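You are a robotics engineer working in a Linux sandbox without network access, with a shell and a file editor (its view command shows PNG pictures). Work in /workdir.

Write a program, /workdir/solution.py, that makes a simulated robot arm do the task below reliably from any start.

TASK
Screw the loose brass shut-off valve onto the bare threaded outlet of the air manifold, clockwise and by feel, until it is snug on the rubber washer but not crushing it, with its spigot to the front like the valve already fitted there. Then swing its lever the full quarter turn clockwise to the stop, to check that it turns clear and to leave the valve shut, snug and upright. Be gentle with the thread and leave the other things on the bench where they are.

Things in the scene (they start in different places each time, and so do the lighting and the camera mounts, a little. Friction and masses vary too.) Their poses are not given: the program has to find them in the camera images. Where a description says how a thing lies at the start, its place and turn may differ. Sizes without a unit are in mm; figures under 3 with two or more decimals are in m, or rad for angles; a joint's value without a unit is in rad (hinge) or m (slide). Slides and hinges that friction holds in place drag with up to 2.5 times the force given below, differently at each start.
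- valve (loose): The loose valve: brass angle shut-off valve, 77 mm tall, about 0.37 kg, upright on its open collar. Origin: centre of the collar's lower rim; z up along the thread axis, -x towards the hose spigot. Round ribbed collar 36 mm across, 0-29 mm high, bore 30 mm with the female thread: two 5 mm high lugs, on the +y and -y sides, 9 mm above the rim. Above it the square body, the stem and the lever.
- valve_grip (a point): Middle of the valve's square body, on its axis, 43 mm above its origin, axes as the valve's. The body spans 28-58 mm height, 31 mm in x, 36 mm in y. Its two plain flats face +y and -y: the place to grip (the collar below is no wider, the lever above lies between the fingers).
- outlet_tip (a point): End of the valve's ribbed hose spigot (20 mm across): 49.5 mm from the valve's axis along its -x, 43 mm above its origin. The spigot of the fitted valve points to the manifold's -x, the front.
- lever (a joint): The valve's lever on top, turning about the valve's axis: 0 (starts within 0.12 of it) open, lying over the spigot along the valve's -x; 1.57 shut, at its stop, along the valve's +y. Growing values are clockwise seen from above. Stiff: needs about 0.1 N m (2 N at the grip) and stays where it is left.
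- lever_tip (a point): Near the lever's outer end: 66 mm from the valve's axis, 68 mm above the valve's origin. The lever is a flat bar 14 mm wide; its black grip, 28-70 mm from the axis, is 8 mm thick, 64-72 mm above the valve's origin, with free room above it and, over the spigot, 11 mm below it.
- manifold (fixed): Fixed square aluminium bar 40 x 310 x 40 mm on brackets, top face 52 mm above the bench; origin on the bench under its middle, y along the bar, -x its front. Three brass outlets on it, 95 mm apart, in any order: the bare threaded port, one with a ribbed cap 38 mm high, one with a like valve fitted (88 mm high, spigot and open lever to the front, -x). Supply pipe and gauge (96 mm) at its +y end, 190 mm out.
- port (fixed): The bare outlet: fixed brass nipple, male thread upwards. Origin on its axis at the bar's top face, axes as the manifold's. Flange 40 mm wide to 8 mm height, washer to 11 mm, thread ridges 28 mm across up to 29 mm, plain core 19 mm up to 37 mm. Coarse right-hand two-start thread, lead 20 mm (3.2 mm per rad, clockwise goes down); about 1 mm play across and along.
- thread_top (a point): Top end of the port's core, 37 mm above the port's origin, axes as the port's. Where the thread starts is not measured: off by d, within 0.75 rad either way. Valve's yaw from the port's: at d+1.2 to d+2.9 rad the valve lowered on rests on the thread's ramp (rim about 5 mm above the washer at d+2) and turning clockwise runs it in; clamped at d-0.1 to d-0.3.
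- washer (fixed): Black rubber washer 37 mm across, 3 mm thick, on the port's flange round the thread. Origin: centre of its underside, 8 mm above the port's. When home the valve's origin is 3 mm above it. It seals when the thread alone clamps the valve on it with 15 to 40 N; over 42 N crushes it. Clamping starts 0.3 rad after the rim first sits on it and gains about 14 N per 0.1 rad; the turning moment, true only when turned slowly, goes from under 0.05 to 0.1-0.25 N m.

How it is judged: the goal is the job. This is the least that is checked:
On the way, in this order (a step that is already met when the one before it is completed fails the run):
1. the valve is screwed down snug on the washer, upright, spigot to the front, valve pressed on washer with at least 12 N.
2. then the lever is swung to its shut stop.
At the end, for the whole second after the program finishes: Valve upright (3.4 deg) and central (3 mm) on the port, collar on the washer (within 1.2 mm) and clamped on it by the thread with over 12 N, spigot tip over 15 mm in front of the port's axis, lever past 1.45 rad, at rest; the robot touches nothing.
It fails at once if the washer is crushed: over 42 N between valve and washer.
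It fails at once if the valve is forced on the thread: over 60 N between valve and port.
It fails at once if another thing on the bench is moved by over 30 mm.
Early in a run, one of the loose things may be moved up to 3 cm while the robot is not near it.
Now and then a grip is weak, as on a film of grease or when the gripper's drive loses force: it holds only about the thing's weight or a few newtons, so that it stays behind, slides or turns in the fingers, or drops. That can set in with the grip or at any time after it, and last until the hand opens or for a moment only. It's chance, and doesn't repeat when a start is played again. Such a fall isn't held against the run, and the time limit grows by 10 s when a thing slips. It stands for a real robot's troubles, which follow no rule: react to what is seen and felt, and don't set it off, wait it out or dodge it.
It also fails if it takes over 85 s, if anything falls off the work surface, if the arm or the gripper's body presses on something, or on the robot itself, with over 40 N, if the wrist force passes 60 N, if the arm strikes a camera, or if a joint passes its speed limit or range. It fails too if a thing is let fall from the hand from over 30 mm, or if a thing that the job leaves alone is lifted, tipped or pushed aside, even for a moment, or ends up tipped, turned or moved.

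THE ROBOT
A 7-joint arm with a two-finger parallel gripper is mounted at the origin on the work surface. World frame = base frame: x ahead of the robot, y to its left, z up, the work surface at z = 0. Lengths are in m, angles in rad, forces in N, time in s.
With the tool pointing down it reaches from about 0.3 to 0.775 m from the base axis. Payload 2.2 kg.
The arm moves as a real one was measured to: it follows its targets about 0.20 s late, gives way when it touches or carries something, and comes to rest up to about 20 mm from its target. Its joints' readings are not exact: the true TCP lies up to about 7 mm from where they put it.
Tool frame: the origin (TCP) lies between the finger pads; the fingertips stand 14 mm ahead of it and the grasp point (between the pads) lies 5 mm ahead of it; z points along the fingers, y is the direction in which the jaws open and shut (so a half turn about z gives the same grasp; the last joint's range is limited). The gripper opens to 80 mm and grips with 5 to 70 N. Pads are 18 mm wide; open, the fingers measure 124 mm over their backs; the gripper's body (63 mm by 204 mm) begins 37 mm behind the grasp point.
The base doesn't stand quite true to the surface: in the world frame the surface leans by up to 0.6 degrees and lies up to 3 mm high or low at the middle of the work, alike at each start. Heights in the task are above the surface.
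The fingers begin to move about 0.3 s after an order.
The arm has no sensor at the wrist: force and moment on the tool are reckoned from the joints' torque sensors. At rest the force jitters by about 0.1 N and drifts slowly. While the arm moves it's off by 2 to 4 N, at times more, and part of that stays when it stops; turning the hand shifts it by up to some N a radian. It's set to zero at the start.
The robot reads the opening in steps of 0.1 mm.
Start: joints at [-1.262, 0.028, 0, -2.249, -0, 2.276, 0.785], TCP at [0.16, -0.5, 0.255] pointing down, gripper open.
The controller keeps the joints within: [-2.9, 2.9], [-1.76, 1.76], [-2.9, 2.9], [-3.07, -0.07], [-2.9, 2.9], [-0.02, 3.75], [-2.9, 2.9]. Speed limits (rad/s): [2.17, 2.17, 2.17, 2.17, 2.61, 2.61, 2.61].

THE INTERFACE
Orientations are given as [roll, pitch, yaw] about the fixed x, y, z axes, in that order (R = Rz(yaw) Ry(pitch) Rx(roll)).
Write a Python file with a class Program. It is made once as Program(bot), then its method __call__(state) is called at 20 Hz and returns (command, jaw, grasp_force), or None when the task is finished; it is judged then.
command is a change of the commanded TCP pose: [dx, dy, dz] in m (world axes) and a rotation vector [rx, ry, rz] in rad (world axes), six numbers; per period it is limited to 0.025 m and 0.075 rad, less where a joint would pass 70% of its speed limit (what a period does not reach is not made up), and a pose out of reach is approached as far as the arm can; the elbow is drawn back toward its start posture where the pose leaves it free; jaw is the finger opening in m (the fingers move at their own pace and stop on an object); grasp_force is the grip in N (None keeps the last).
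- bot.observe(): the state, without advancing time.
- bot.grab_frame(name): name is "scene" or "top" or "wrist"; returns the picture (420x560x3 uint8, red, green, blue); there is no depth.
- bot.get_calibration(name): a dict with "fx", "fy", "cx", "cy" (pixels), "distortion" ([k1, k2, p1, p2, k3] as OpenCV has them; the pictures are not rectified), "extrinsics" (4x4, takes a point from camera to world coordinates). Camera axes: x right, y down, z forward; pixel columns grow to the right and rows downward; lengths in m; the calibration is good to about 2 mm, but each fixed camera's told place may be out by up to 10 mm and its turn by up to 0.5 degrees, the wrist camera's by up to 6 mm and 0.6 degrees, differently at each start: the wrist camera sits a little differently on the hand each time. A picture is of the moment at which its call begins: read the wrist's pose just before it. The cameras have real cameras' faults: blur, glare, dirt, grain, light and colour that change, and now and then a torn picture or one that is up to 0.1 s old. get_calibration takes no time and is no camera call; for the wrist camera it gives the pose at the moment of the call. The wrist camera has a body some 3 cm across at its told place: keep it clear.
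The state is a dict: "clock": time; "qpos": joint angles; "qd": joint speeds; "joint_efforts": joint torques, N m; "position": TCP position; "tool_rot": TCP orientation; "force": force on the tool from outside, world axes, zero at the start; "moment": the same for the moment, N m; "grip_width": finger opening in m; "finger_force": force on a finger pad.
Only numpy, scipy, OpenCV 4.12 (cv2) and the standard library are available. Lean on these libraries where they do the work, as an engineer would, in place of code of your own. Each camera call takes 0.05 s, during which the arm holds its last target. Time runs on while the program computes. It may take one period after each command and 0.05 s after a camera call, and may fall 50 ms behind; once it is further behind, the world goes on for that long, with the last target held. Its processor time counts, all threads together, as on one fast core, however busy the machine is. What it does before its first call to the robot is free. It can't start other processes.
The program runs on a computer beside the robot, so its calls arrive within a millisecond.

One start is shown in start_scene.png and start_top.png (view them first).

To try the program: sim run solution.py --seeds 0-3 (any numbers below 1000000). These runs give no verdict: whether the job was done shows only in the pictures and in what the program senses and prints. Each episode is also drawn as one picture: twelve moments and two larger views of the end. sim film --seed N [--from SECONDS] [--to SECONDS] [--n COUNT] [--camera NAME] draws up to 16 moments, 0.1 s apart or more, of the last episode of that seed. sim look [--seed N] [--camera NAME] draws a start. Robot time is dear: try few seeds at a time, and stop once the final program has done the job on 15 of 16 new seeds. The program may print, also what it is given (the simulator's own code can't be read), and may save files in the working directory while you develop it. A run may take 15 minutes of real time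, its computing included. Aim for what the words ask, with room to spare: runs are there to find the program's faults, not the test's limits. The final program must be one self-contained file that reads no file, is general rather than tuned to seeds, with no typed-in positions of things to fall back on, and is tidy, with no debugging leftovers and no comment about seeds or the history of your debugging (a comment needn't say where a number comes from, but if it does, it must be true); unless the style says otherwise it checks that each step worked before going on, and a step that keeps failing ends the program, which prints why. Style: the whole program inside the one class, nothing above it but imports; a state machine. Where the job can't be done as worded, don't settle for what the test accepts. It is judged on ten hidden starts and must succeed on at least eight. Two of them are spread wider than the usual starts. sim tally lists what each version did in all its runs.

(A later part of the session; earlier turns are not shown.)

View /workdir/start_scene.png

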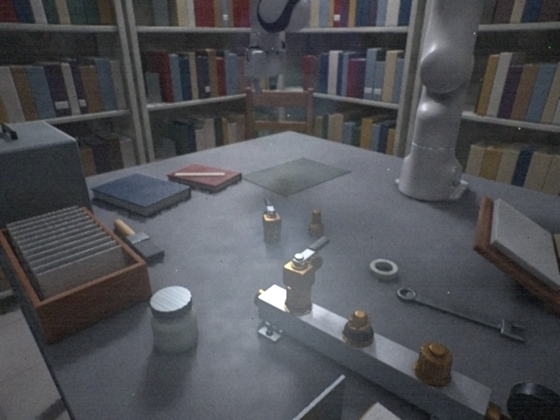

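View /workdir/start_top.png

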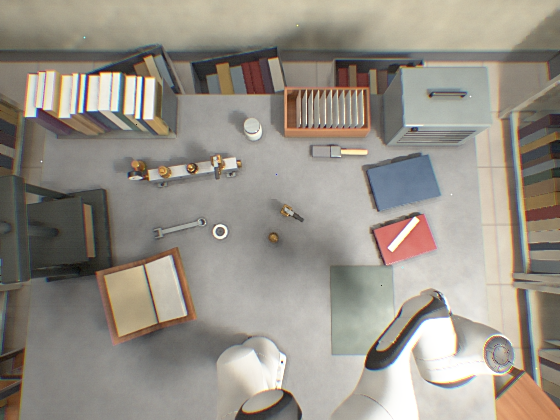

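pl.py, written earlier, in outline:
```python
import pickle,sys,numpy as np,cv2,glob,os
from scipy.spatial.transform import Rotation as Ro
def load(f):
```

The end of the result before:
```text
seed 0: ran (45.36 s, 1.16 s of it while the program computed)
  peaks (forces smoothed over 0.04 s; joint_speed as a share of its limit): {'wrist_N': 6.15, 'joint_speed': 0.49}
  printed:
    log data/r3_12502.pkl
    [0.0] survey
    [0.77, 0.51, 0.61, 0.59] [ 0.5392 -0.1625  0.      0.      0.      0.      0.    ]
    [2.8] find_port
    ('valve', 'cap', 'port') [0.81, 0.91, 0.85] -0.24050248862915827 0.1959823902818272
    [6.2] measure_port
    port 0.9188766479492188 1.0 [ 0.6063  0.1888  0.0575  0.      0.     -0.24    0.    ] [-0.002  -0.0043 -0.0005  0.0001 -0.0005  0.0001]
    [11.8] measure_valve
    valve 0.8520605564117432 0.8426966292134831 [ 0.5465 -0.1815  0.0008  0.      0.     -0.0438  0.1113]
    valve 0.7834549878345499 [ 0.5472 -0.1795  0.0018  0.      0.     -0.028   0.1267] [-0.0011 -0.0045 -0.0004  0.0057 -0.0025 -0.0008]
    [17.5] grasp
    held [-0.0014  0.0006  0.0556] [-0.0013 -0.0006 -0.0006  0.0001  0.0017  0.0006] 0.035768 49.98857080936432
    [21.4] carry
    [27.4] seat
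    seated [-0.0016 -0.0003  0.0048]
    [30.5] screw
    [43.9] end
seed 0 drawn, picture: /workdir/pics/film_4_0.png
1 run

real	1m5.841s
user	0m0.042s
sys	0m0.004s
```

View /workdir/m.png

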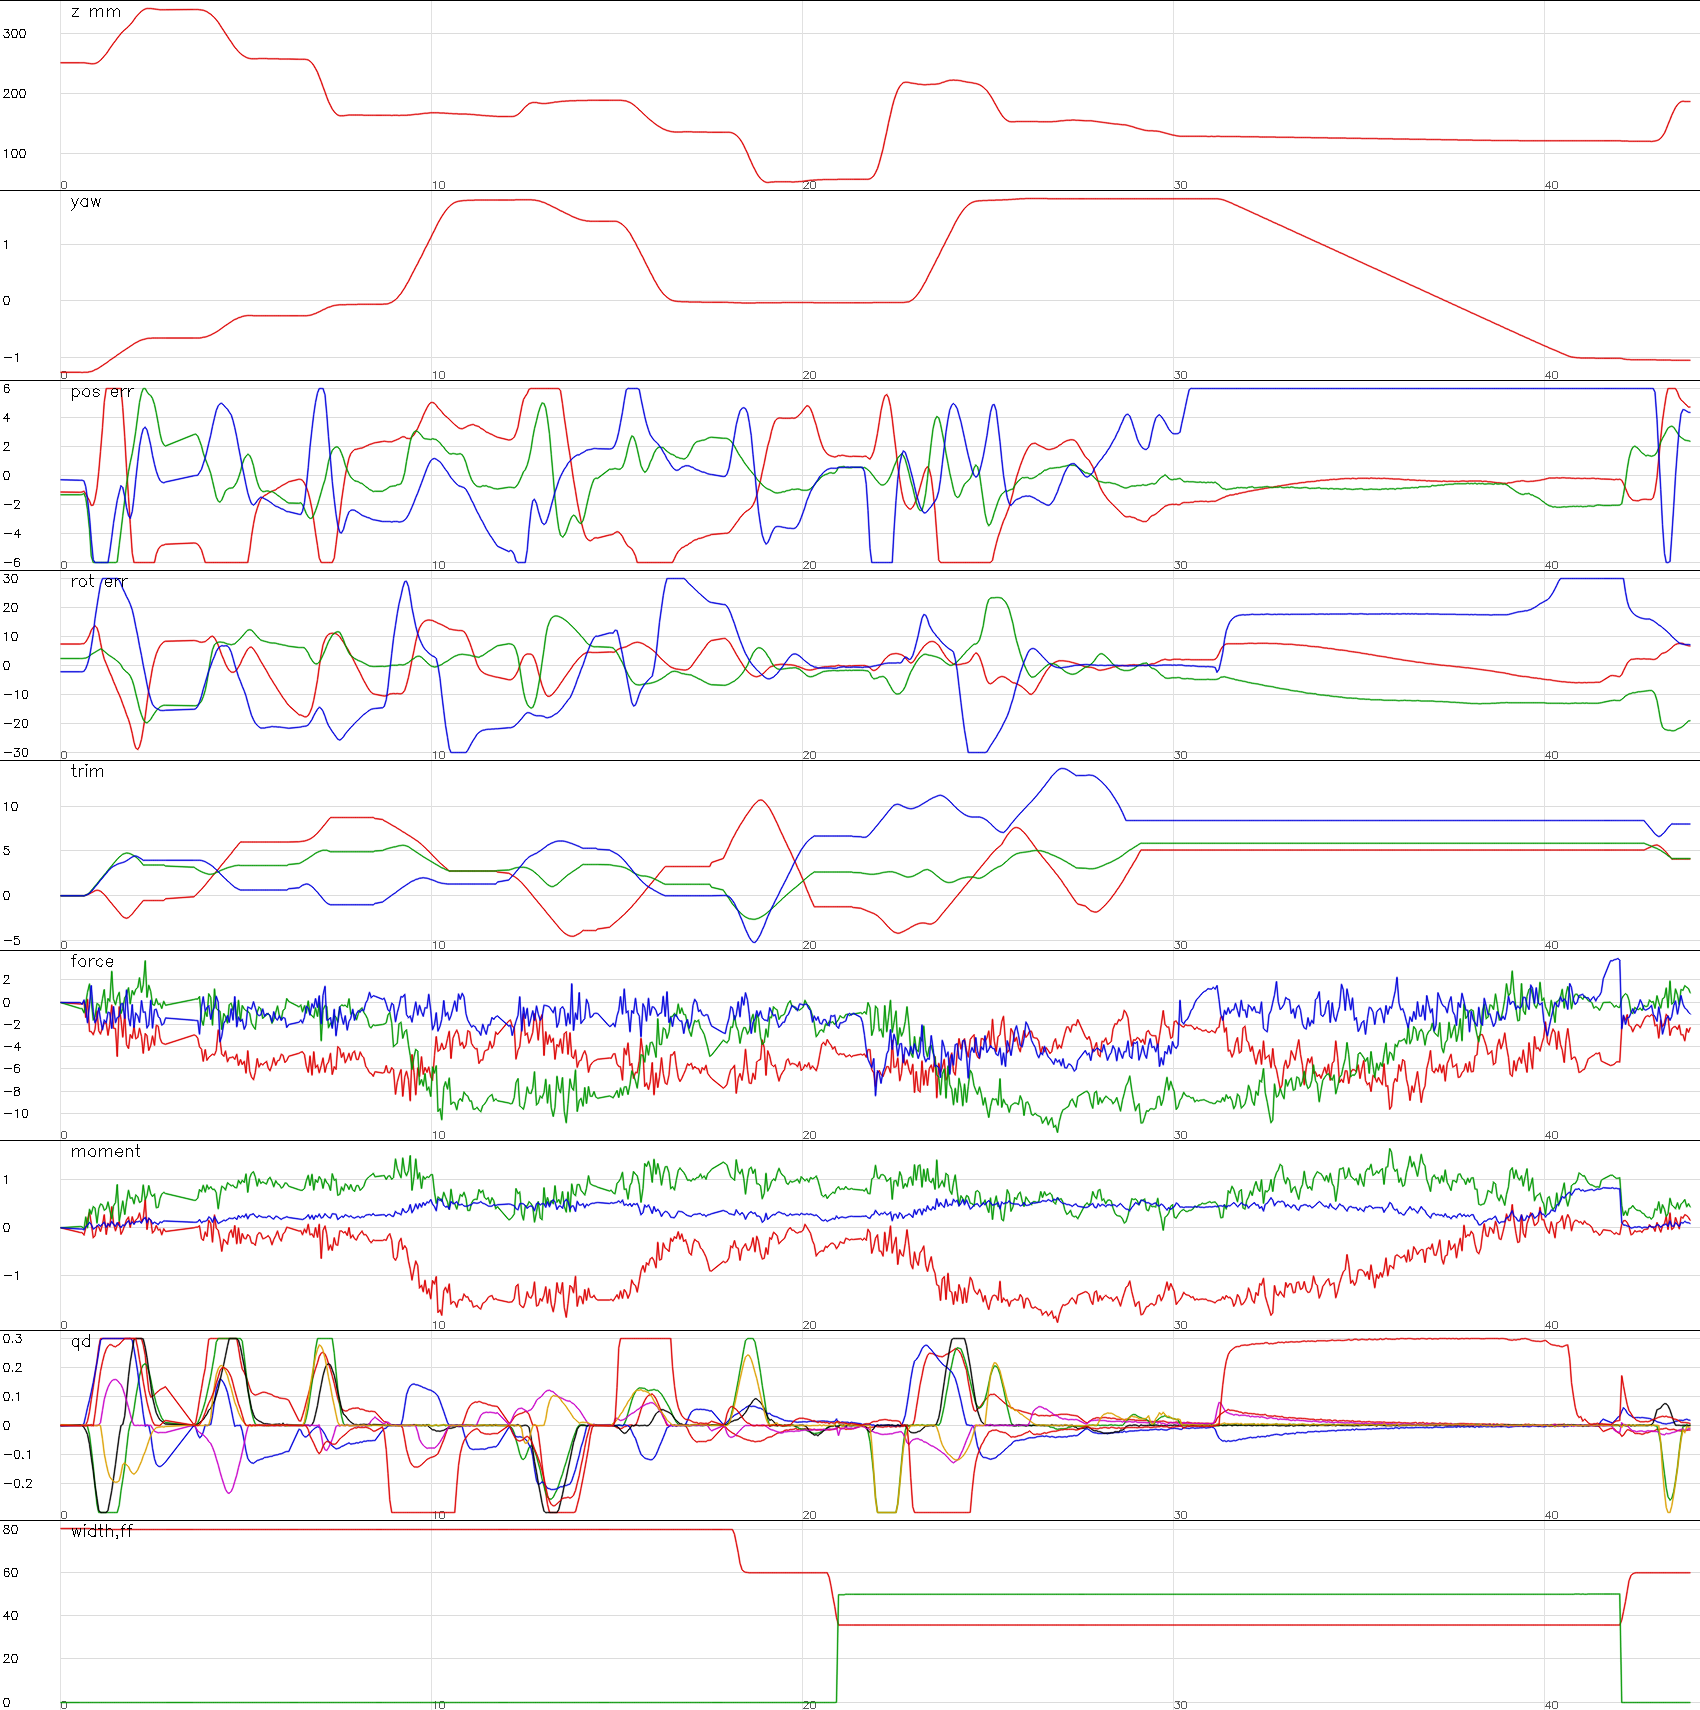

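```bash
cd /workdir; cat > ps.py <<'E'
from pl import *
d=load(sys.argv[1]); t=d['t']; m=(t>=float(sys.argv[2]))&(t<=float(sys.argv[3]))
F=d['R'].inv().apply(d['force']); M=d['R'].inv().apply(d['moment']); fr=np.isin(d['ph'],['survey','find_port','measure_port','measure_valve'])
A=np.c_[F,np.ones(len(F))]; X=np.linalg.lstsq(A[fr],M[fr],rcond=None)[0]; C=M-A@X; print(X.T)
a=d['attrs']; rim=(d['position']+d['R'].apply(a['held'])-a['port'][:3]-[0,0,.011])*1000
yaw=d['yaw']-a['front']
plot(t[m],[('rim z',rim[m,2]),('rim z + helix',rim[m,2]-3.2*yaw[m]),('rim xy',rim[m,:2]),('yaw-front',yaw[m]),('lag',d['er'][m,2]),('tilt',d['er'][m,:2]),('force',d['force'][m]),('clean M tool',C[m]),('Mz raw, eff7, -Cz',np.c_[d['moment'][m,2],d['joint_efforts'][m,6],-C[m,2]]),('width',d['grip_width'][m]*1000)],H=180)
E
python3 ps.py 3 27 43
```

View /workdir/m.png

View /workdir/pics/film_4_0.png

```text
[[-0.001 -0.167 -0.053  0.025]
 [ 0.169  0.001 -0.01  -0.02 ]
 [ 0.048  0.014 -0.    -0.016]]
```

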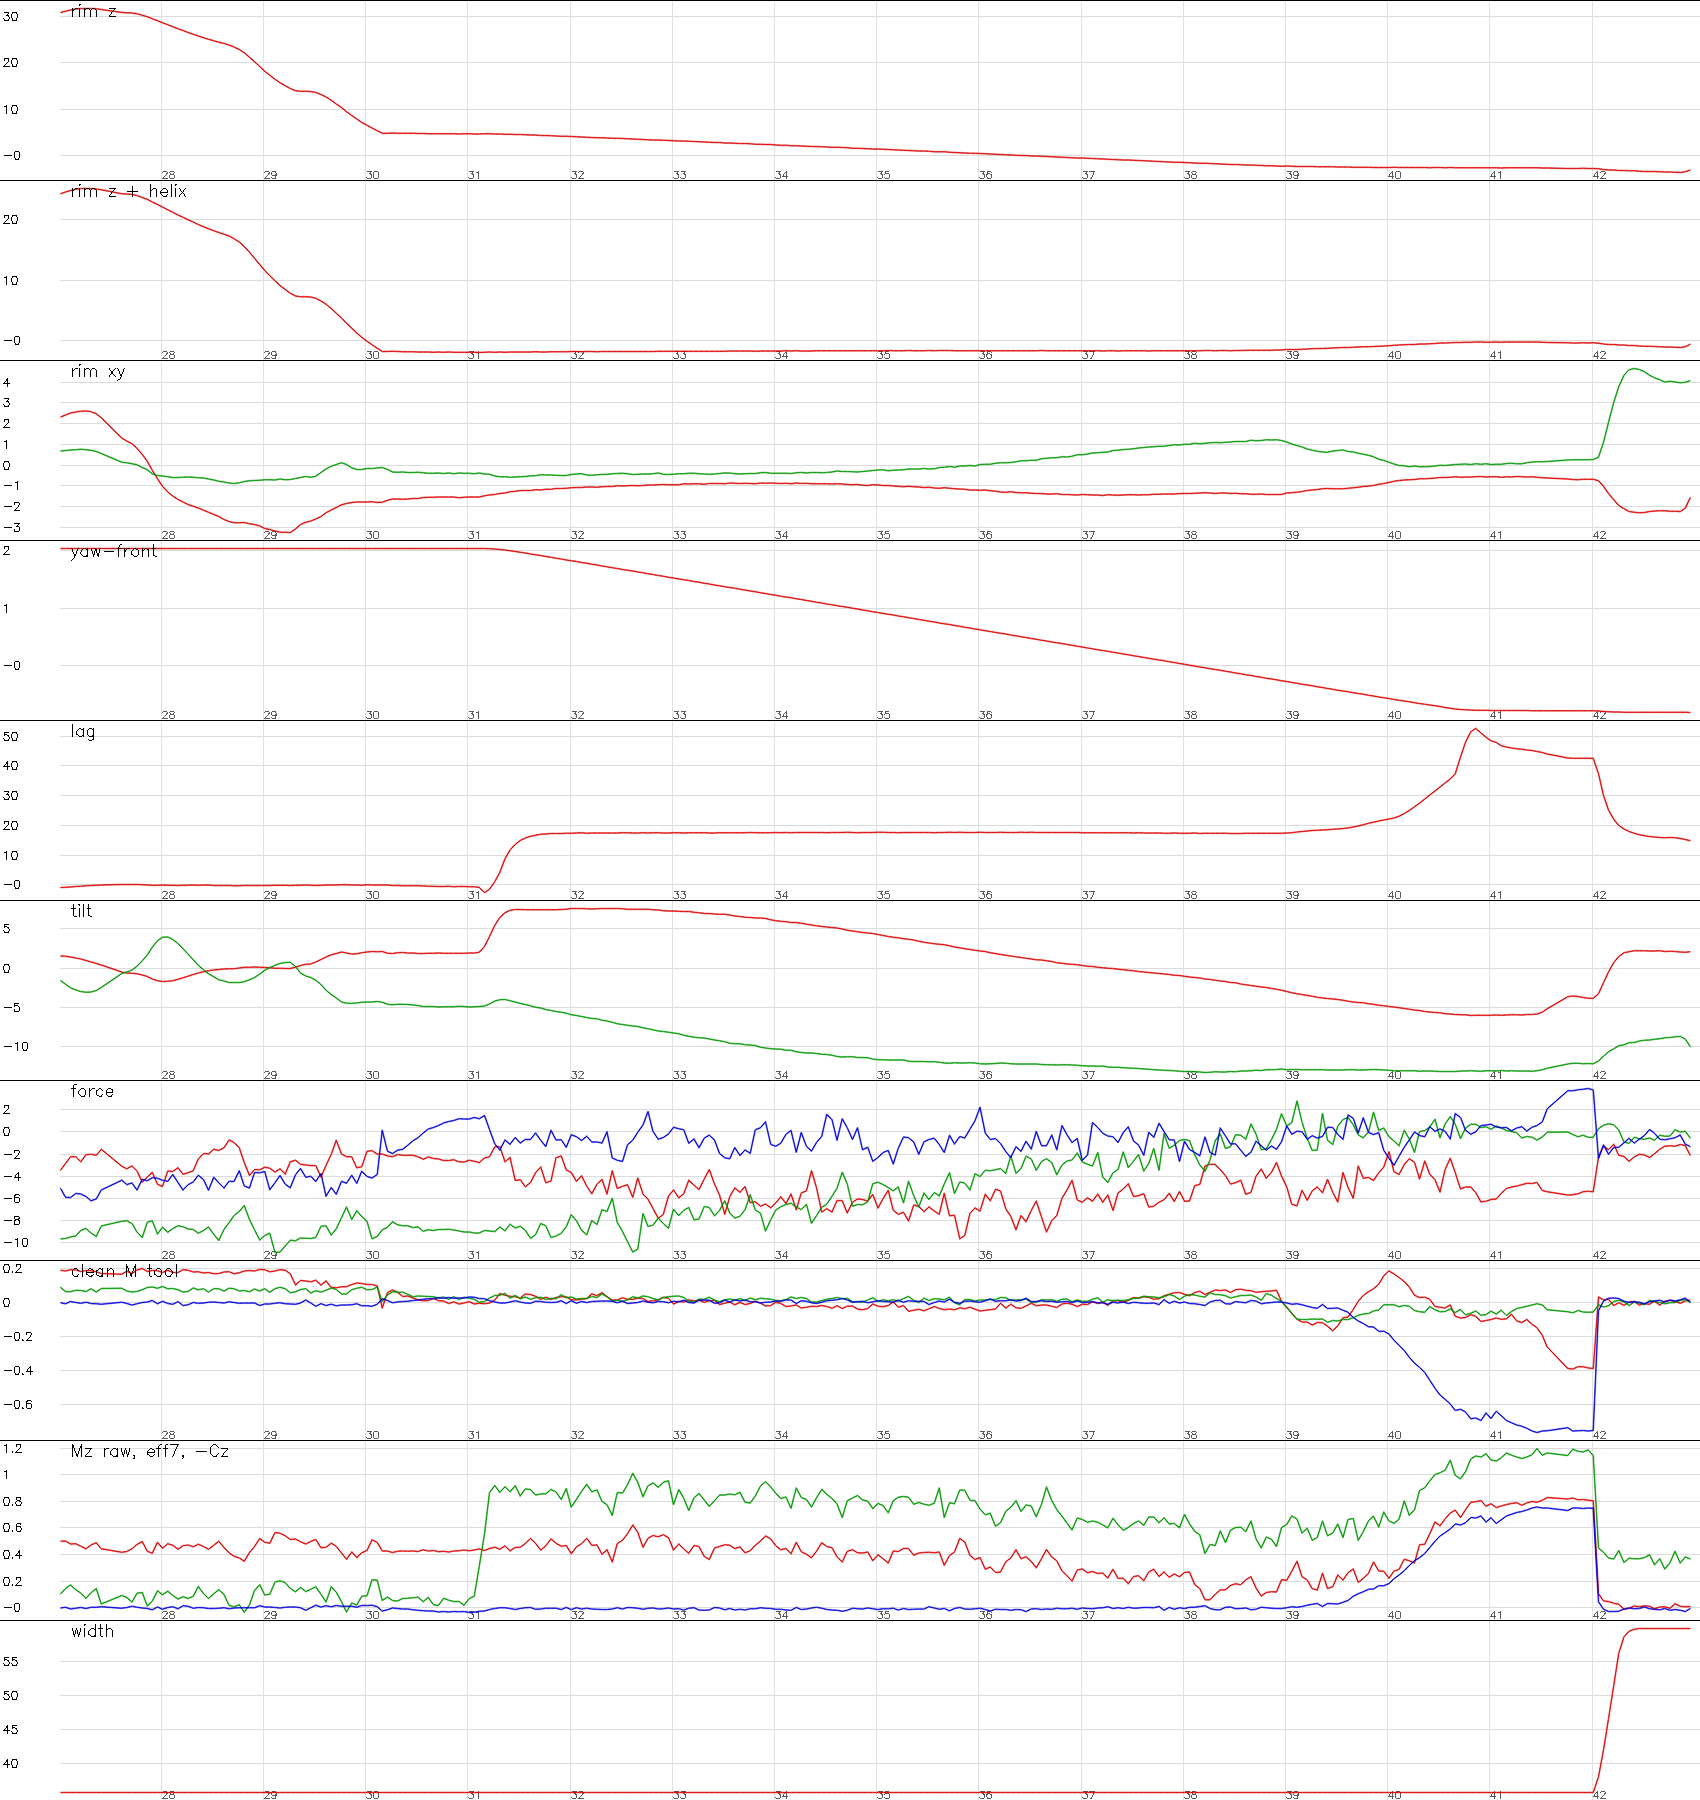

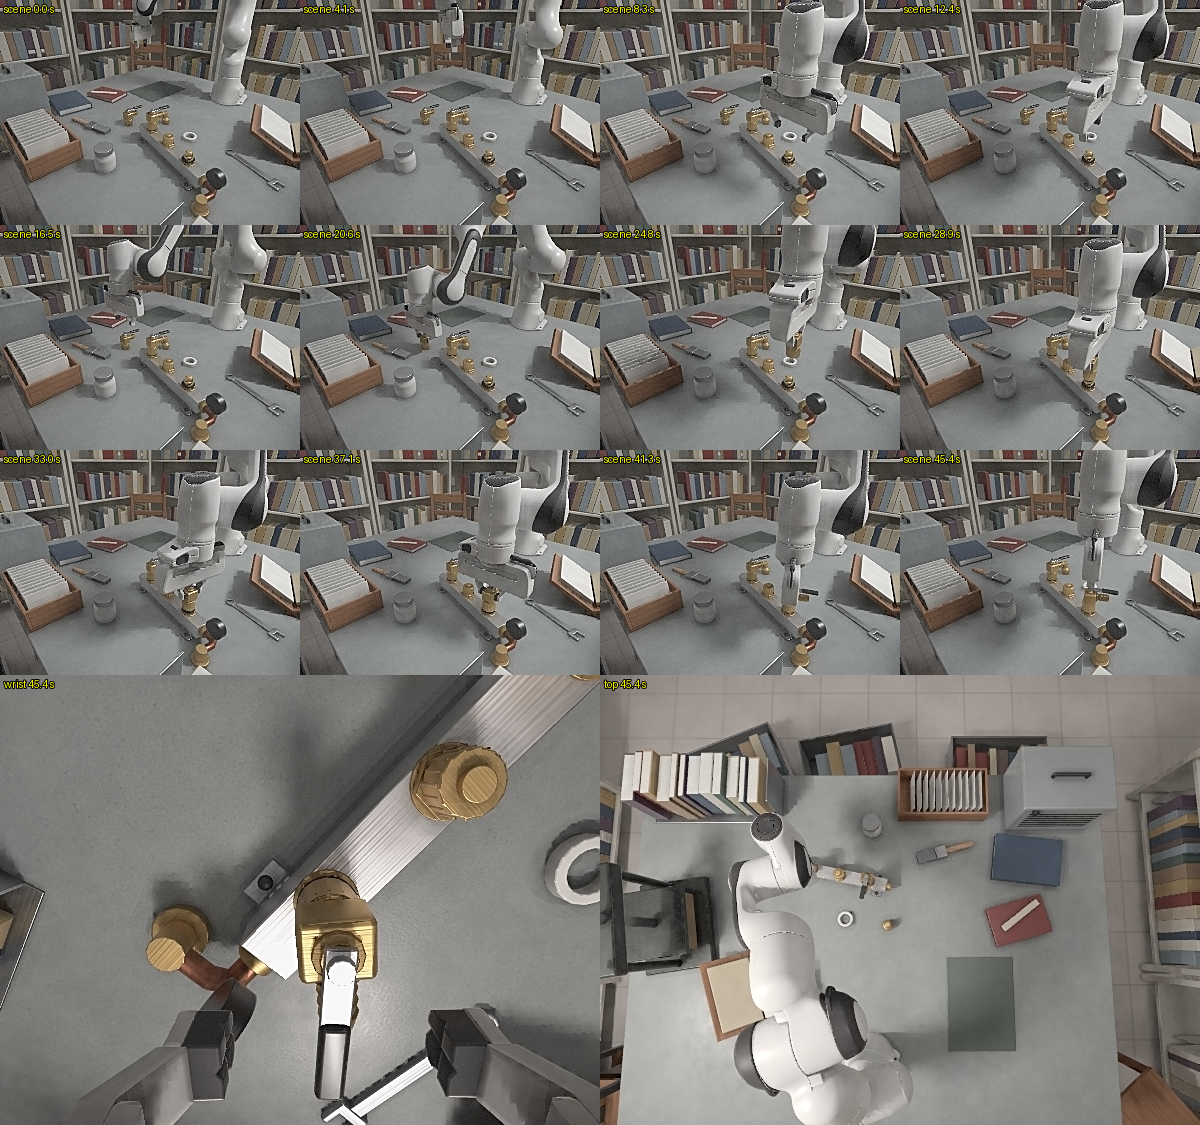

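```bash
cd /workdir; cat >> ps.py <<'E'
if len(sys.argv)>4:
    for i in np.flatnonzero(m)[::int(sys.argv[4])]: print('%.2f yaw %.3f lag %.2f z %.2f helix %.2f'%(t[i],yaw[i],d['er'][i,2],rim[i,2],rim[i,2]-3.183*yaw[i]),rim[i,:2].round(2),'tilt',d['er'][i,:2].round(1),'C',C[i],'fric %.3f'%(d['joint_efforts'][i,6]-d['moment'][i,2]),'qd7 %.3f'%d['qd'][i,6],'w %.1f'%(d['grip_width'][i]*1000))
E
python3 ps.py 3 38.2 42.4 1
```

```text
[[-0.001 -0.167 -0.053  0.025]
 [ 0.169  0.001 -0.01  -0.02 ]
 [ 0.048  0.014 -0.    -0.016]]
38.21 yaw -0.025 lag 17.47 z -1.63 helix -1.55 [-1.32  1.08] tilt [ -1.3 -13.2] C [ 0.049  0.034 -0.017] fric 0.350 qd7 0.300 w 35.8
38.26 yaw -0.040 lag 17.44 z -1.68 helix -1.55 [-1.32  1.09] tilt [ -1.4 -13.2] C [0.061 0.057 0.004] fric 0.417 qd7 0.299 w 35.8
38.31 yaw -0.055 lag 17.48 z -1.75 helix -1.57 [-1.35  1.11] tilt [ -1.5 -13.1] C [0.074 0.048 0.013] fric 0.369 qd7 0.299 w 35.8
38.36 yaw -0.070 lag 17.45 z -1.78 helix -1.55 [-1.33  1.1 ] tilt [ -1.6 -13.2] C [0.072 0.047 0.014] fric 0.445 qd7 0.299 w 35.8
38.41 yaw -0.085 lag 17.44 z -1.82 helix -1.55 [-1.32  1.12] tilt [ -1.7 -13.2] C [ 0.074  0.04  -0.006] fric 0.357 qd7 0.300 w 35.8
38.46 yaw -0.100 lag 17.43 z -1.88 helix -1.56 [-1.35  1.14] tilt [ -1.8 -13.1] C [ 0.06   0.028 -0.008] fric 0.416 qd7 0.301 w 35.8
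38.51 yaw -0.115 lag 17.40 z -1.89 helix -1.52 [-1.34  1.16] tilt [ -1.8 -13.1] C [0.077 0.035 0.007] fric 0.424 qd7 0.300 w 35.8
38.56 yaw -0.130 lag 17.38 z -1.96 helix -1.54 [-1.36  1.15] tilt [ -2.  -13.1] C [0.079 0.042 0.003] fric 0.434 qd7 0.299 w 35.8
38.61 yaw -0.145 lag 17.44 z -1.98 helix -1.51 [-1.36  1.16] tilt [ -2.1 -13. ] C [ 0.073  0.043 -0.   ] fric 0.364 qd7 0.300 w 35.8
38.66 yaw -0.160 lag 17.49 z -2.02 helix -1.51 [-1.38  1.21] tilt [ -2.2 -13. ] C [0.07  0.045 0.013] fric 0.419 qd7 0.301 w 35.8
38.71 yaw -0.175 lag 17.46 z -2.07 helix -1.51 [-1.39  1.19] tilt [ -2.3 -12.9] C [0.061 0.033 0.01 ] fric 0.371 qd7 0.301 w 35.8
38.76 yaw -0.190 lag 17.44 z -2.09 helix -1.48 [-1.37  1.21] tilt [ -2.4 -13. ] C [ 0.065  0.015 -0.006] fric 0.361 qd7 0.299 w 35.8
38.81 yaw -0.205 lag 17.46 z -2.16 helix -1.51 [-1.39  1.24] tilt [ -2.4 -12.9] C [ 0.067  0.054 -0.001] fric 0.418 qd7 0.300 w 35.8
38.86 yaw -0.220 lag 17.44 z -2.18 helix -1.48 [-1.39  1.22] tilt [ -2.6 -12.9] C [0.069 0.044 0.002] fric 0.395 qd7 0.300 w 35.8
38.91 yaw -0.235 lag 17.46 z -2.20 helix -1.46 [-1.4   1.24] tilt [ -2.6 -12.9] C [0.073 0.025 0.004] fric 0.343 qd7 0.299 w 35.8
38.96 yaw -0.250 lag 17.48 z -2.26 helix -1.47 [-1.4   1.21] tilt [ -2.8 -12.8] C [0.008 0.007 0.004] fric 0.394 qd7 0.298 w 35.8
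39.01 yaw -0.265 lag 17.54 z -2.24 helix -1.40 [-1.33  1.13] tilt [ -2.9 -12.9] C [-0.025 -0.029 -0.001] fric 0.419 qd7 0.295 w 35.8
39.06 yaw -0.280 lag 17.68 z -2.28 helix -1.38 [-1.32  1.04] tilt [ -3.1 -12.9] C [-0.063 -0.06  -0.009] fric 0.415 qd7 0.294 w 35.8
39.11 yaw -0.295 lag 17.91 z -2.31 helix -1.37 [-1.29  0.97] tilt [ -3.2 -12.9] C [-0.097 -0.097 -0.006] fric 0.319 qd7 0.293 w 35.8
39.16 yaw -0.309 lag 18.09 z -2.31 helix -1.32 [-1.25  0.89] tilt [ -3.3 -12.9] C [-0.113 -0.099 -0.012] fric 0.329 qd7 0.295 w 35.8
39.21 yaw -0.324 lag 18.23 z -2.33 helix -1.29 [-1.21  0.79] tilt [ -3.4 -12.9] C [-0.115 -0.098 -0.02 ] fric 0.389 qd7 0.295 w 35.8
39.26 yaw -0.339 lag 18.40 z -2.34 helix -1.27 [-1.18  0.73] tilt [ -3.5 -12.9] C [-0.131 -0.096 -0.028] fric 0.367 qd7 0.296 w 35.8
39.31 yaw -0.354 lag 18.51 z -2.36 helix -1.23 [-1.16  0.68] tilt [ -3.7 -12.9] C [-0.117 -0.097 -0.033] fric 0.395 qd7 0.296 w 35.8
39.36 yaw -0.369 lag 18.57 z -2.39 helix -1.21 [-1.13  0.65] tilt [ -3.8 -12.9] C [-0.118 -0.095 -0.01 ] fric 0.393 qd7 0.299 w 35.8
39.41 yaw -0.384 lag 18.67 z -2.38 helix -1.16 [-1.11  0.63] tilt [ -3.8 -12.9] C [-0.138 -0.114 -0.033] fric 0.399 qd7 0.298 w 35.8
39.46 yaw -0.399 lag 18.80 z -2.40 helix -1.14 [-1.12  0.7 ] tilt [ -3.9 -12.9] C [-0.165 -0.104 -0.032] fric 0.405 qd7 0.300 w 35.8
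39.51 yaw -0.414 lag 18.87 z -2.41 helix -1.09 [-1.13  0.72] tilt [ -3.9 -12.9] C [-0.135 -0.107 -0.03 ] fric 0.384 qd7 0.298 w 35.8
39.56 yaw -0.428 lag 19.08 z -2.42 helix -1.06 [-1.12  0.74] tilt [ -4.  -12.9] C [-0.089 -0.098 -0.043] fric 0.320 qd7 0.296 w 35.8
39.61 yaw -0.443 lag 19.23 z -2.45 helix -1.04 [-1.1   0.67] tilt [ -4.2 -12.9] C [-0.083 -0.099 -0.055] fric 0.401 qd7 0.294 w 35.8
39.66 yaw -0.458 lag 19.61 z -2.47 helix -1.01 [-1.08  0.65] tilt [ -4.3 -12.9] C [-0.039 -0.089 -0.087] fric 0.381 qd7 0.292 w 35.8
39.71 yaw -0.473 lag 19.96 z -2.47 helix -0.97 [-1.04  0.59] tilt [ -4.3 -12.9] C [ 0.009 -0.074 -0.107] fric 0.316 qd7 0.291 w 35.8
39.76 yaw -0.487 lag 20.34 z -2.49 helix -0.94 [-1.01  0.54] tilt [ -4.4 -12.9] C [ 0.042 -0.066 -0.121] fric 0.352 qd7 0.290 w 35.8
39.81 yaw -0.502 lag 20.83 z -2.51 helix -0.91 [-0.99  0.49] tilt [ -4.5 -12.9] C [ 0.065 -0.064 -0.142] fric 0.396 qd7 0.290 w 35.8
39.86 yaw -0.516 lag 21.22 z -2.53 helix -0.88 [-0.96  0.42] tilt [ -4.6 -12.9] C [ 0.082 -0.048 -0.142] fric 0.344 qd7 0.289 w 35.8
39.91 yaw -0.531 lag 21.58 z -2.53 helix -0.84 [-0.91  0.3 ] tilt [ -4.7 -12.9] C [ 0.109 -0.043 -0.168] fric 0.331 qd7 0.290 w 35.8
39.96 yaw -0.546 lag 21.96 z -2.52 helix -0.79 [-0.87  0.24] tilt [ -4.8 -12.9] C [ 0.158 -0.012 -0.168] fric 0.446 qd7 0.291 w 35.8
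40.01 yaw -0.560 lag 22.27 z -2.53 helix -0.75 [-0.82  0.15] tilt [ -4.8 -13. ] C [ 0.187 -0.013 -0.184] fric 0.431 qd7 0.292 w 35.8
40.06 yaw -0.575 lag 22.60 z -2.51 helix -0.68 [-0.76  0.07] tilt [ -4.9 -13. ] C [ 0.169 -0.012 -0.22 ] fric 0.359 qd7 0.289 w 35.8
40.11 yaw -0.589 lag 23.23 z -2.52 helix -0.64 [-0.72  0.01] tilt [ -5. -13.] C [ 0.149 -0.024 -0.249] fric 0.379 qd7 0.283 w 35.8
40.16 yaw -0.603 lag 24.14 z -2.53 helix -0.61 [-0.7  -0.01] tilt [ -5.1 -13. ] C [ 0.124 -0.016 -0.28 ] fric 0.439 qd7 0.279 w 35.8
40.21 yaw -0.617 lag 25.14 z -2.54 helix -0.58 [-0.69 -0.06] tilt [ -5.2 -13. ] C [ 0.093 -0.021 -0.32 ] fric 0.342 qd7 0.278 w 35.8
40.26 yaw -0.631 lag 26.41 z -2.56 helix -0.55 [-0.67 -0.03] tilt [ -5.3 -13. ] C [ 0.043 -0.046 -0.356] fric 0.401 qd7 0.276 w 35.8
40.31 yaw -0.645 lag 27.59 z -2.54 helix -0.49 [-0.64 -0.06] tilt [ -5.4 -13.1] C [ 0.031 -0.053 -0.379] fric 0.408 qd7 0.275 w 35.8
40.36 yaw -0.659 lag 28.97 z -2.55 helix -0.46 [-0.64 -0.06] tilt [ -5.5 -13.1] C [ 0.032 -0.056 -0.41 ] fric 0.424 qd7 0.274 w 35.8
40.41 yaw -0.672 lag 30.30 z -2.57 helix -0.43 [-0.62 -0.05] tilt [ -5.6 -13.1] C [ 0.021 -0.022 -0.455] fric 0.397 qd7 0.272 w 35.8
40.46 yaw -0.686 lag 31.68 z -2.56 helix -0.38 [-0.6  -0.03] tilt [ -5.6 -13.1] C [-0.022 -0.041 -0.503] fric 0.359 qd7 0.271 w 35.8
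40.51 yaw -0.700 lag 33.01 z -2.55 helix -0.33 [-0.58  0.01] tilt [ -5.7 -13.1] C [-0.027 -0.052 -0.542] fric 0.399 qd7 0.274 w 35.8
40.56 yaw -0.713 lag 34.35 z -2.58 helix -0.31 [-0.58 -0.  ] tilt [ -5.8 -13.1] C [-0.03  -0.051 -0.568] fric 0.367 qd7 0.277 w 35.8
40.61 yaw -0.727 lag 35.68 z -2.57 helix -0.25 [-0.56  0.02] tilt [ -5.8 -13.1] C [-0.014 -0.037 -0.595] fric 0.396 qd7 0.277 w 35.8
40.66 yaw -0.740 lag 37.49 z -2.59 helix -0.23 [-0.55  0.05] tilt [ -5.9 -13.1] C [-0.08  -0.057 -0.633] fric 0.262 qd7 0.230 w 35.8
40.71 yaw -0.749 lag 43.07 z -2.60 helix -0.21 [-0.56  0.06] tilt [ -5.9 -13.1] C [-0.089 -0.04  -0.625] fric 0.292 qd7 0.148 w 35.8
40.76 yaw -0.756 lag 48.10 z -2.59 helix -0.18 [-0.55  0.08] tilt [ -5.9 -13.1] C [-0.087 -0.07  -0.641] fric 0.286 qd7 0.099 w 35.8
40.81 yaw -0.760 lag 51.62 z -2.60 helix -0.19 [-0.56  0.05] tilt [ -6. -13.] C [-0.071 -0.061 -0.681] fric 0.324 qd7 0.063 w 35.8
40.86 yaw -0.762 lag 52.73 z -2.59 helix -0.16 [-0.55  0.08] tilt [ -6. -13.] C [-0.079 -0.049 -0.678] fric 0.345 qd7 0.037 w 35.8
40.91 yaw -0.764 lag 51.14 z -2.58 helix -0.15 [-0.53  0.07] tilt [ -5.9 -13.1] C [-0.111 -0.073 -0.692] fric 0.327 qd7 0.027 w 35.8
40.96 yaw -0.765 lag 49.75 z -2.61 helix -0.17 [-0.56  0.08] tilt [ -6. -13.] C [-0.104 -0.07  -0.648] fric 0.395 qd7 0.031 w 35.8
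41.01 yaw -0.766 lag 48.58 z -2.62 helix -0.18 [-0.55  0.05] tilt [ -6. -13.] C [-0.098 -0.05  -0.68 ] fric 0.329 qd7 0.015 w 35.8
41.06 yaw -0.767 lag 48.00 z -2.59 helix -0.15 [-0.54  0.06] tilt [ -5.9 -13. ] C [-0.09  -0.066 -0.637] fric 0.350 qd7 0.021 w 35.8
41.11 yaw -0.768 lag 46.92 z -2.63 helix -0.18 [-0.56  0.06] tilt [ -6. -13.] C [-0.097 -0.044 -0.664] fric 0.363 qd7 0.016 w 35.8
41.16 yaw -0.769 lag 46.47 z -2.59 helix -0.15 [-0.54  0.09] tilt [ -5.9 -13.1] C [-0.094 -0.075 -0.692] fric 0.388 qd7 0.008 w 35.8
41.21 yaw -0.769 lag 46.13 z -2.60 helix -0.15 [-0.55  0.1 ] tilt [ -5.9 -13. ] C [-0.067 -0.052 -0.706] fric 0.363 qd7 0.004 w 35.8
41.26 yaw -0.769 lag 45.89 z -2.60 helix -0.15 [-0.53  0.08] tilt [ -5.9 -13. ] C [-0.107 -0.034 -0.719] fric 0.344 qd7 0.004 w 35.8
41.31 yaw -0.769 lag 45.72 z -2.60 helix -0.15 [-0.54  0.08] tilt [ -5.9 -13. ] C [-0.116 -0.027 -0.726] fric 0.352 qd7 0.006 w 35.8
41.36 yaw -0.770 lag 45.50 z -2.60 helix -0.15 [-0.56  0.14] tilt [ -5.9 -13. ] C [-0.099 -0.02  -0.737] fric 0.347 qd7 0.006 w 35.8
41.41 yaw -0.770 lag 45.27 z -2.59 helix -0.14 [-0.55  0.17] tilt [ -5.8 -13.1] C [-0.126 -0.014 -0.753] fric 0.352 qd7 0.007 w 35.8
41.46 yaw -0.770 lag 44.97 z -2.61 helix -0.16 [-0.57  0.17] tilt [ -5.8 -13. ] C [-0.147 -0.006 -0.762] fric 0.405 qd7 0.004 w 35.8
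41.51 yaw -0.770 lag 44.59 z -2.64 helix -0.19 [-0.59  0.18] tilt [ -5.6 -12.9] C [-0.191 -0.014 -0.753] fric 0.340 qd7 0.006 w 35.8
41.56 yaw -0.771 lag 44.13 z -2.68 helix -0.22 [-0.6   0.19] tilt [ -5.1 -12.7] C [-0.259 -0.042 -0.753] fric 0.334 qd7 0.005 w 35.8
41.76 yaw -0.772 lag 42.74 z -2.73 helix -0.27 [-0.65  0.26] tilt [ -3.6 -12.2] C [-0.387 -0.053 -0.734] fric 0.329 qd7 0.003 w 35.8
41.81 yaw -0.772 lag 42.70 z -2.75 helix -0.29 [-0.67  0.28] tilt [ -3.5 -12.1] C [-0.39  -0.059 -0.753] fric 0.367 qd7 0.005 w 35.8
41.86 yaw -0.772 lag 42.68 z -2.76 helix -0.30 [-0.69  0.28] tilt [ -3.6 -12.1] C [-0.377 -0.046 -0.753] fric 0.366 qd7 0.012 w 35.8
41.91 yaw -0.772 lag 42.72 z -2.72 helix -0.26 [-0.66  0.28] tilt [ -3.7 -12.1] C [-0.376 -0.055 -0.75 ] fric 0.357 qd7 0.015 w 35.8
41.96 yaw -0.772 lag 42.72 z -2.75 helix -0.29 [-0.67  0.27] tilt [ -3.8 -12.1] C [-0.384 -0.056 -0.754] fric 0.378 qd7 0.016 w 35.8
42.01 yaw -0.772 lag 42.67 z -2.74 helix -0.28 [-0.66  0.29] tilt [ -3.8 -12.1] C [-0.387 -0.054 -0.75 ] fric 0.340 qd7 0.017 w 35.8
42.06 yaw -0.778 lag 37.44 z -2.83 helix -0.35 [-0.73  0.4 ] tilt [ -3.2 -11.8] C [ 0.034 -0.011 -0.047] fric 0.345 qd7 0.171 w 38.1
42.11 yaw -0.785 lag 30.14 z -2.97 helix -0.47 [-1.    1.12] tilt [ -1.8 -11.2] C [ 0.017 -0.025  0.01 ] fric 0.366 qd7 0.136 w 42.0
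42.16 yaw -0.790 lag 25.28 z -3.06 helix -0.54 [-1.35  2.09] tilt [ -0.4 -10.6] C [ 0.02  -0.017  0.026] fric 0.328 qd7 0.100 w 46.6
42.21 yaw -0.793 lag 22.15 z -3.10 helix -0.58 [-1.65  3.05] tilt [  0.8 -10.2] C [-0.016  0.007  0.028] fric 0.332 qd7 0.071 w 51.5
42.26 yaw -0.795 lag 20.09 z -3.18 helix -0.65 [-1.93  3.79] tilt [ 1.5 -9.8] C [-0.     0.015  0.024] fric 0.405 qd7 0.052 w 56.3
42.31 yaw -0.796 lag 18.91 z -3.18 helix -0.65 [-2.09  4.35] tilt [ 2.  -9.7] C [-0.015  0.004  0.008] fric 0.352 qd7 0.041 w 58.8
42.36 yaw -0.797 lag 18.08 z -3.26 helix -0.73 [-2.22  4.61] tilt [ 2.1 -9.5] C [ 0.004 -0.016  0.001] fric 0.377 qd7 0.031 w 59.6
```

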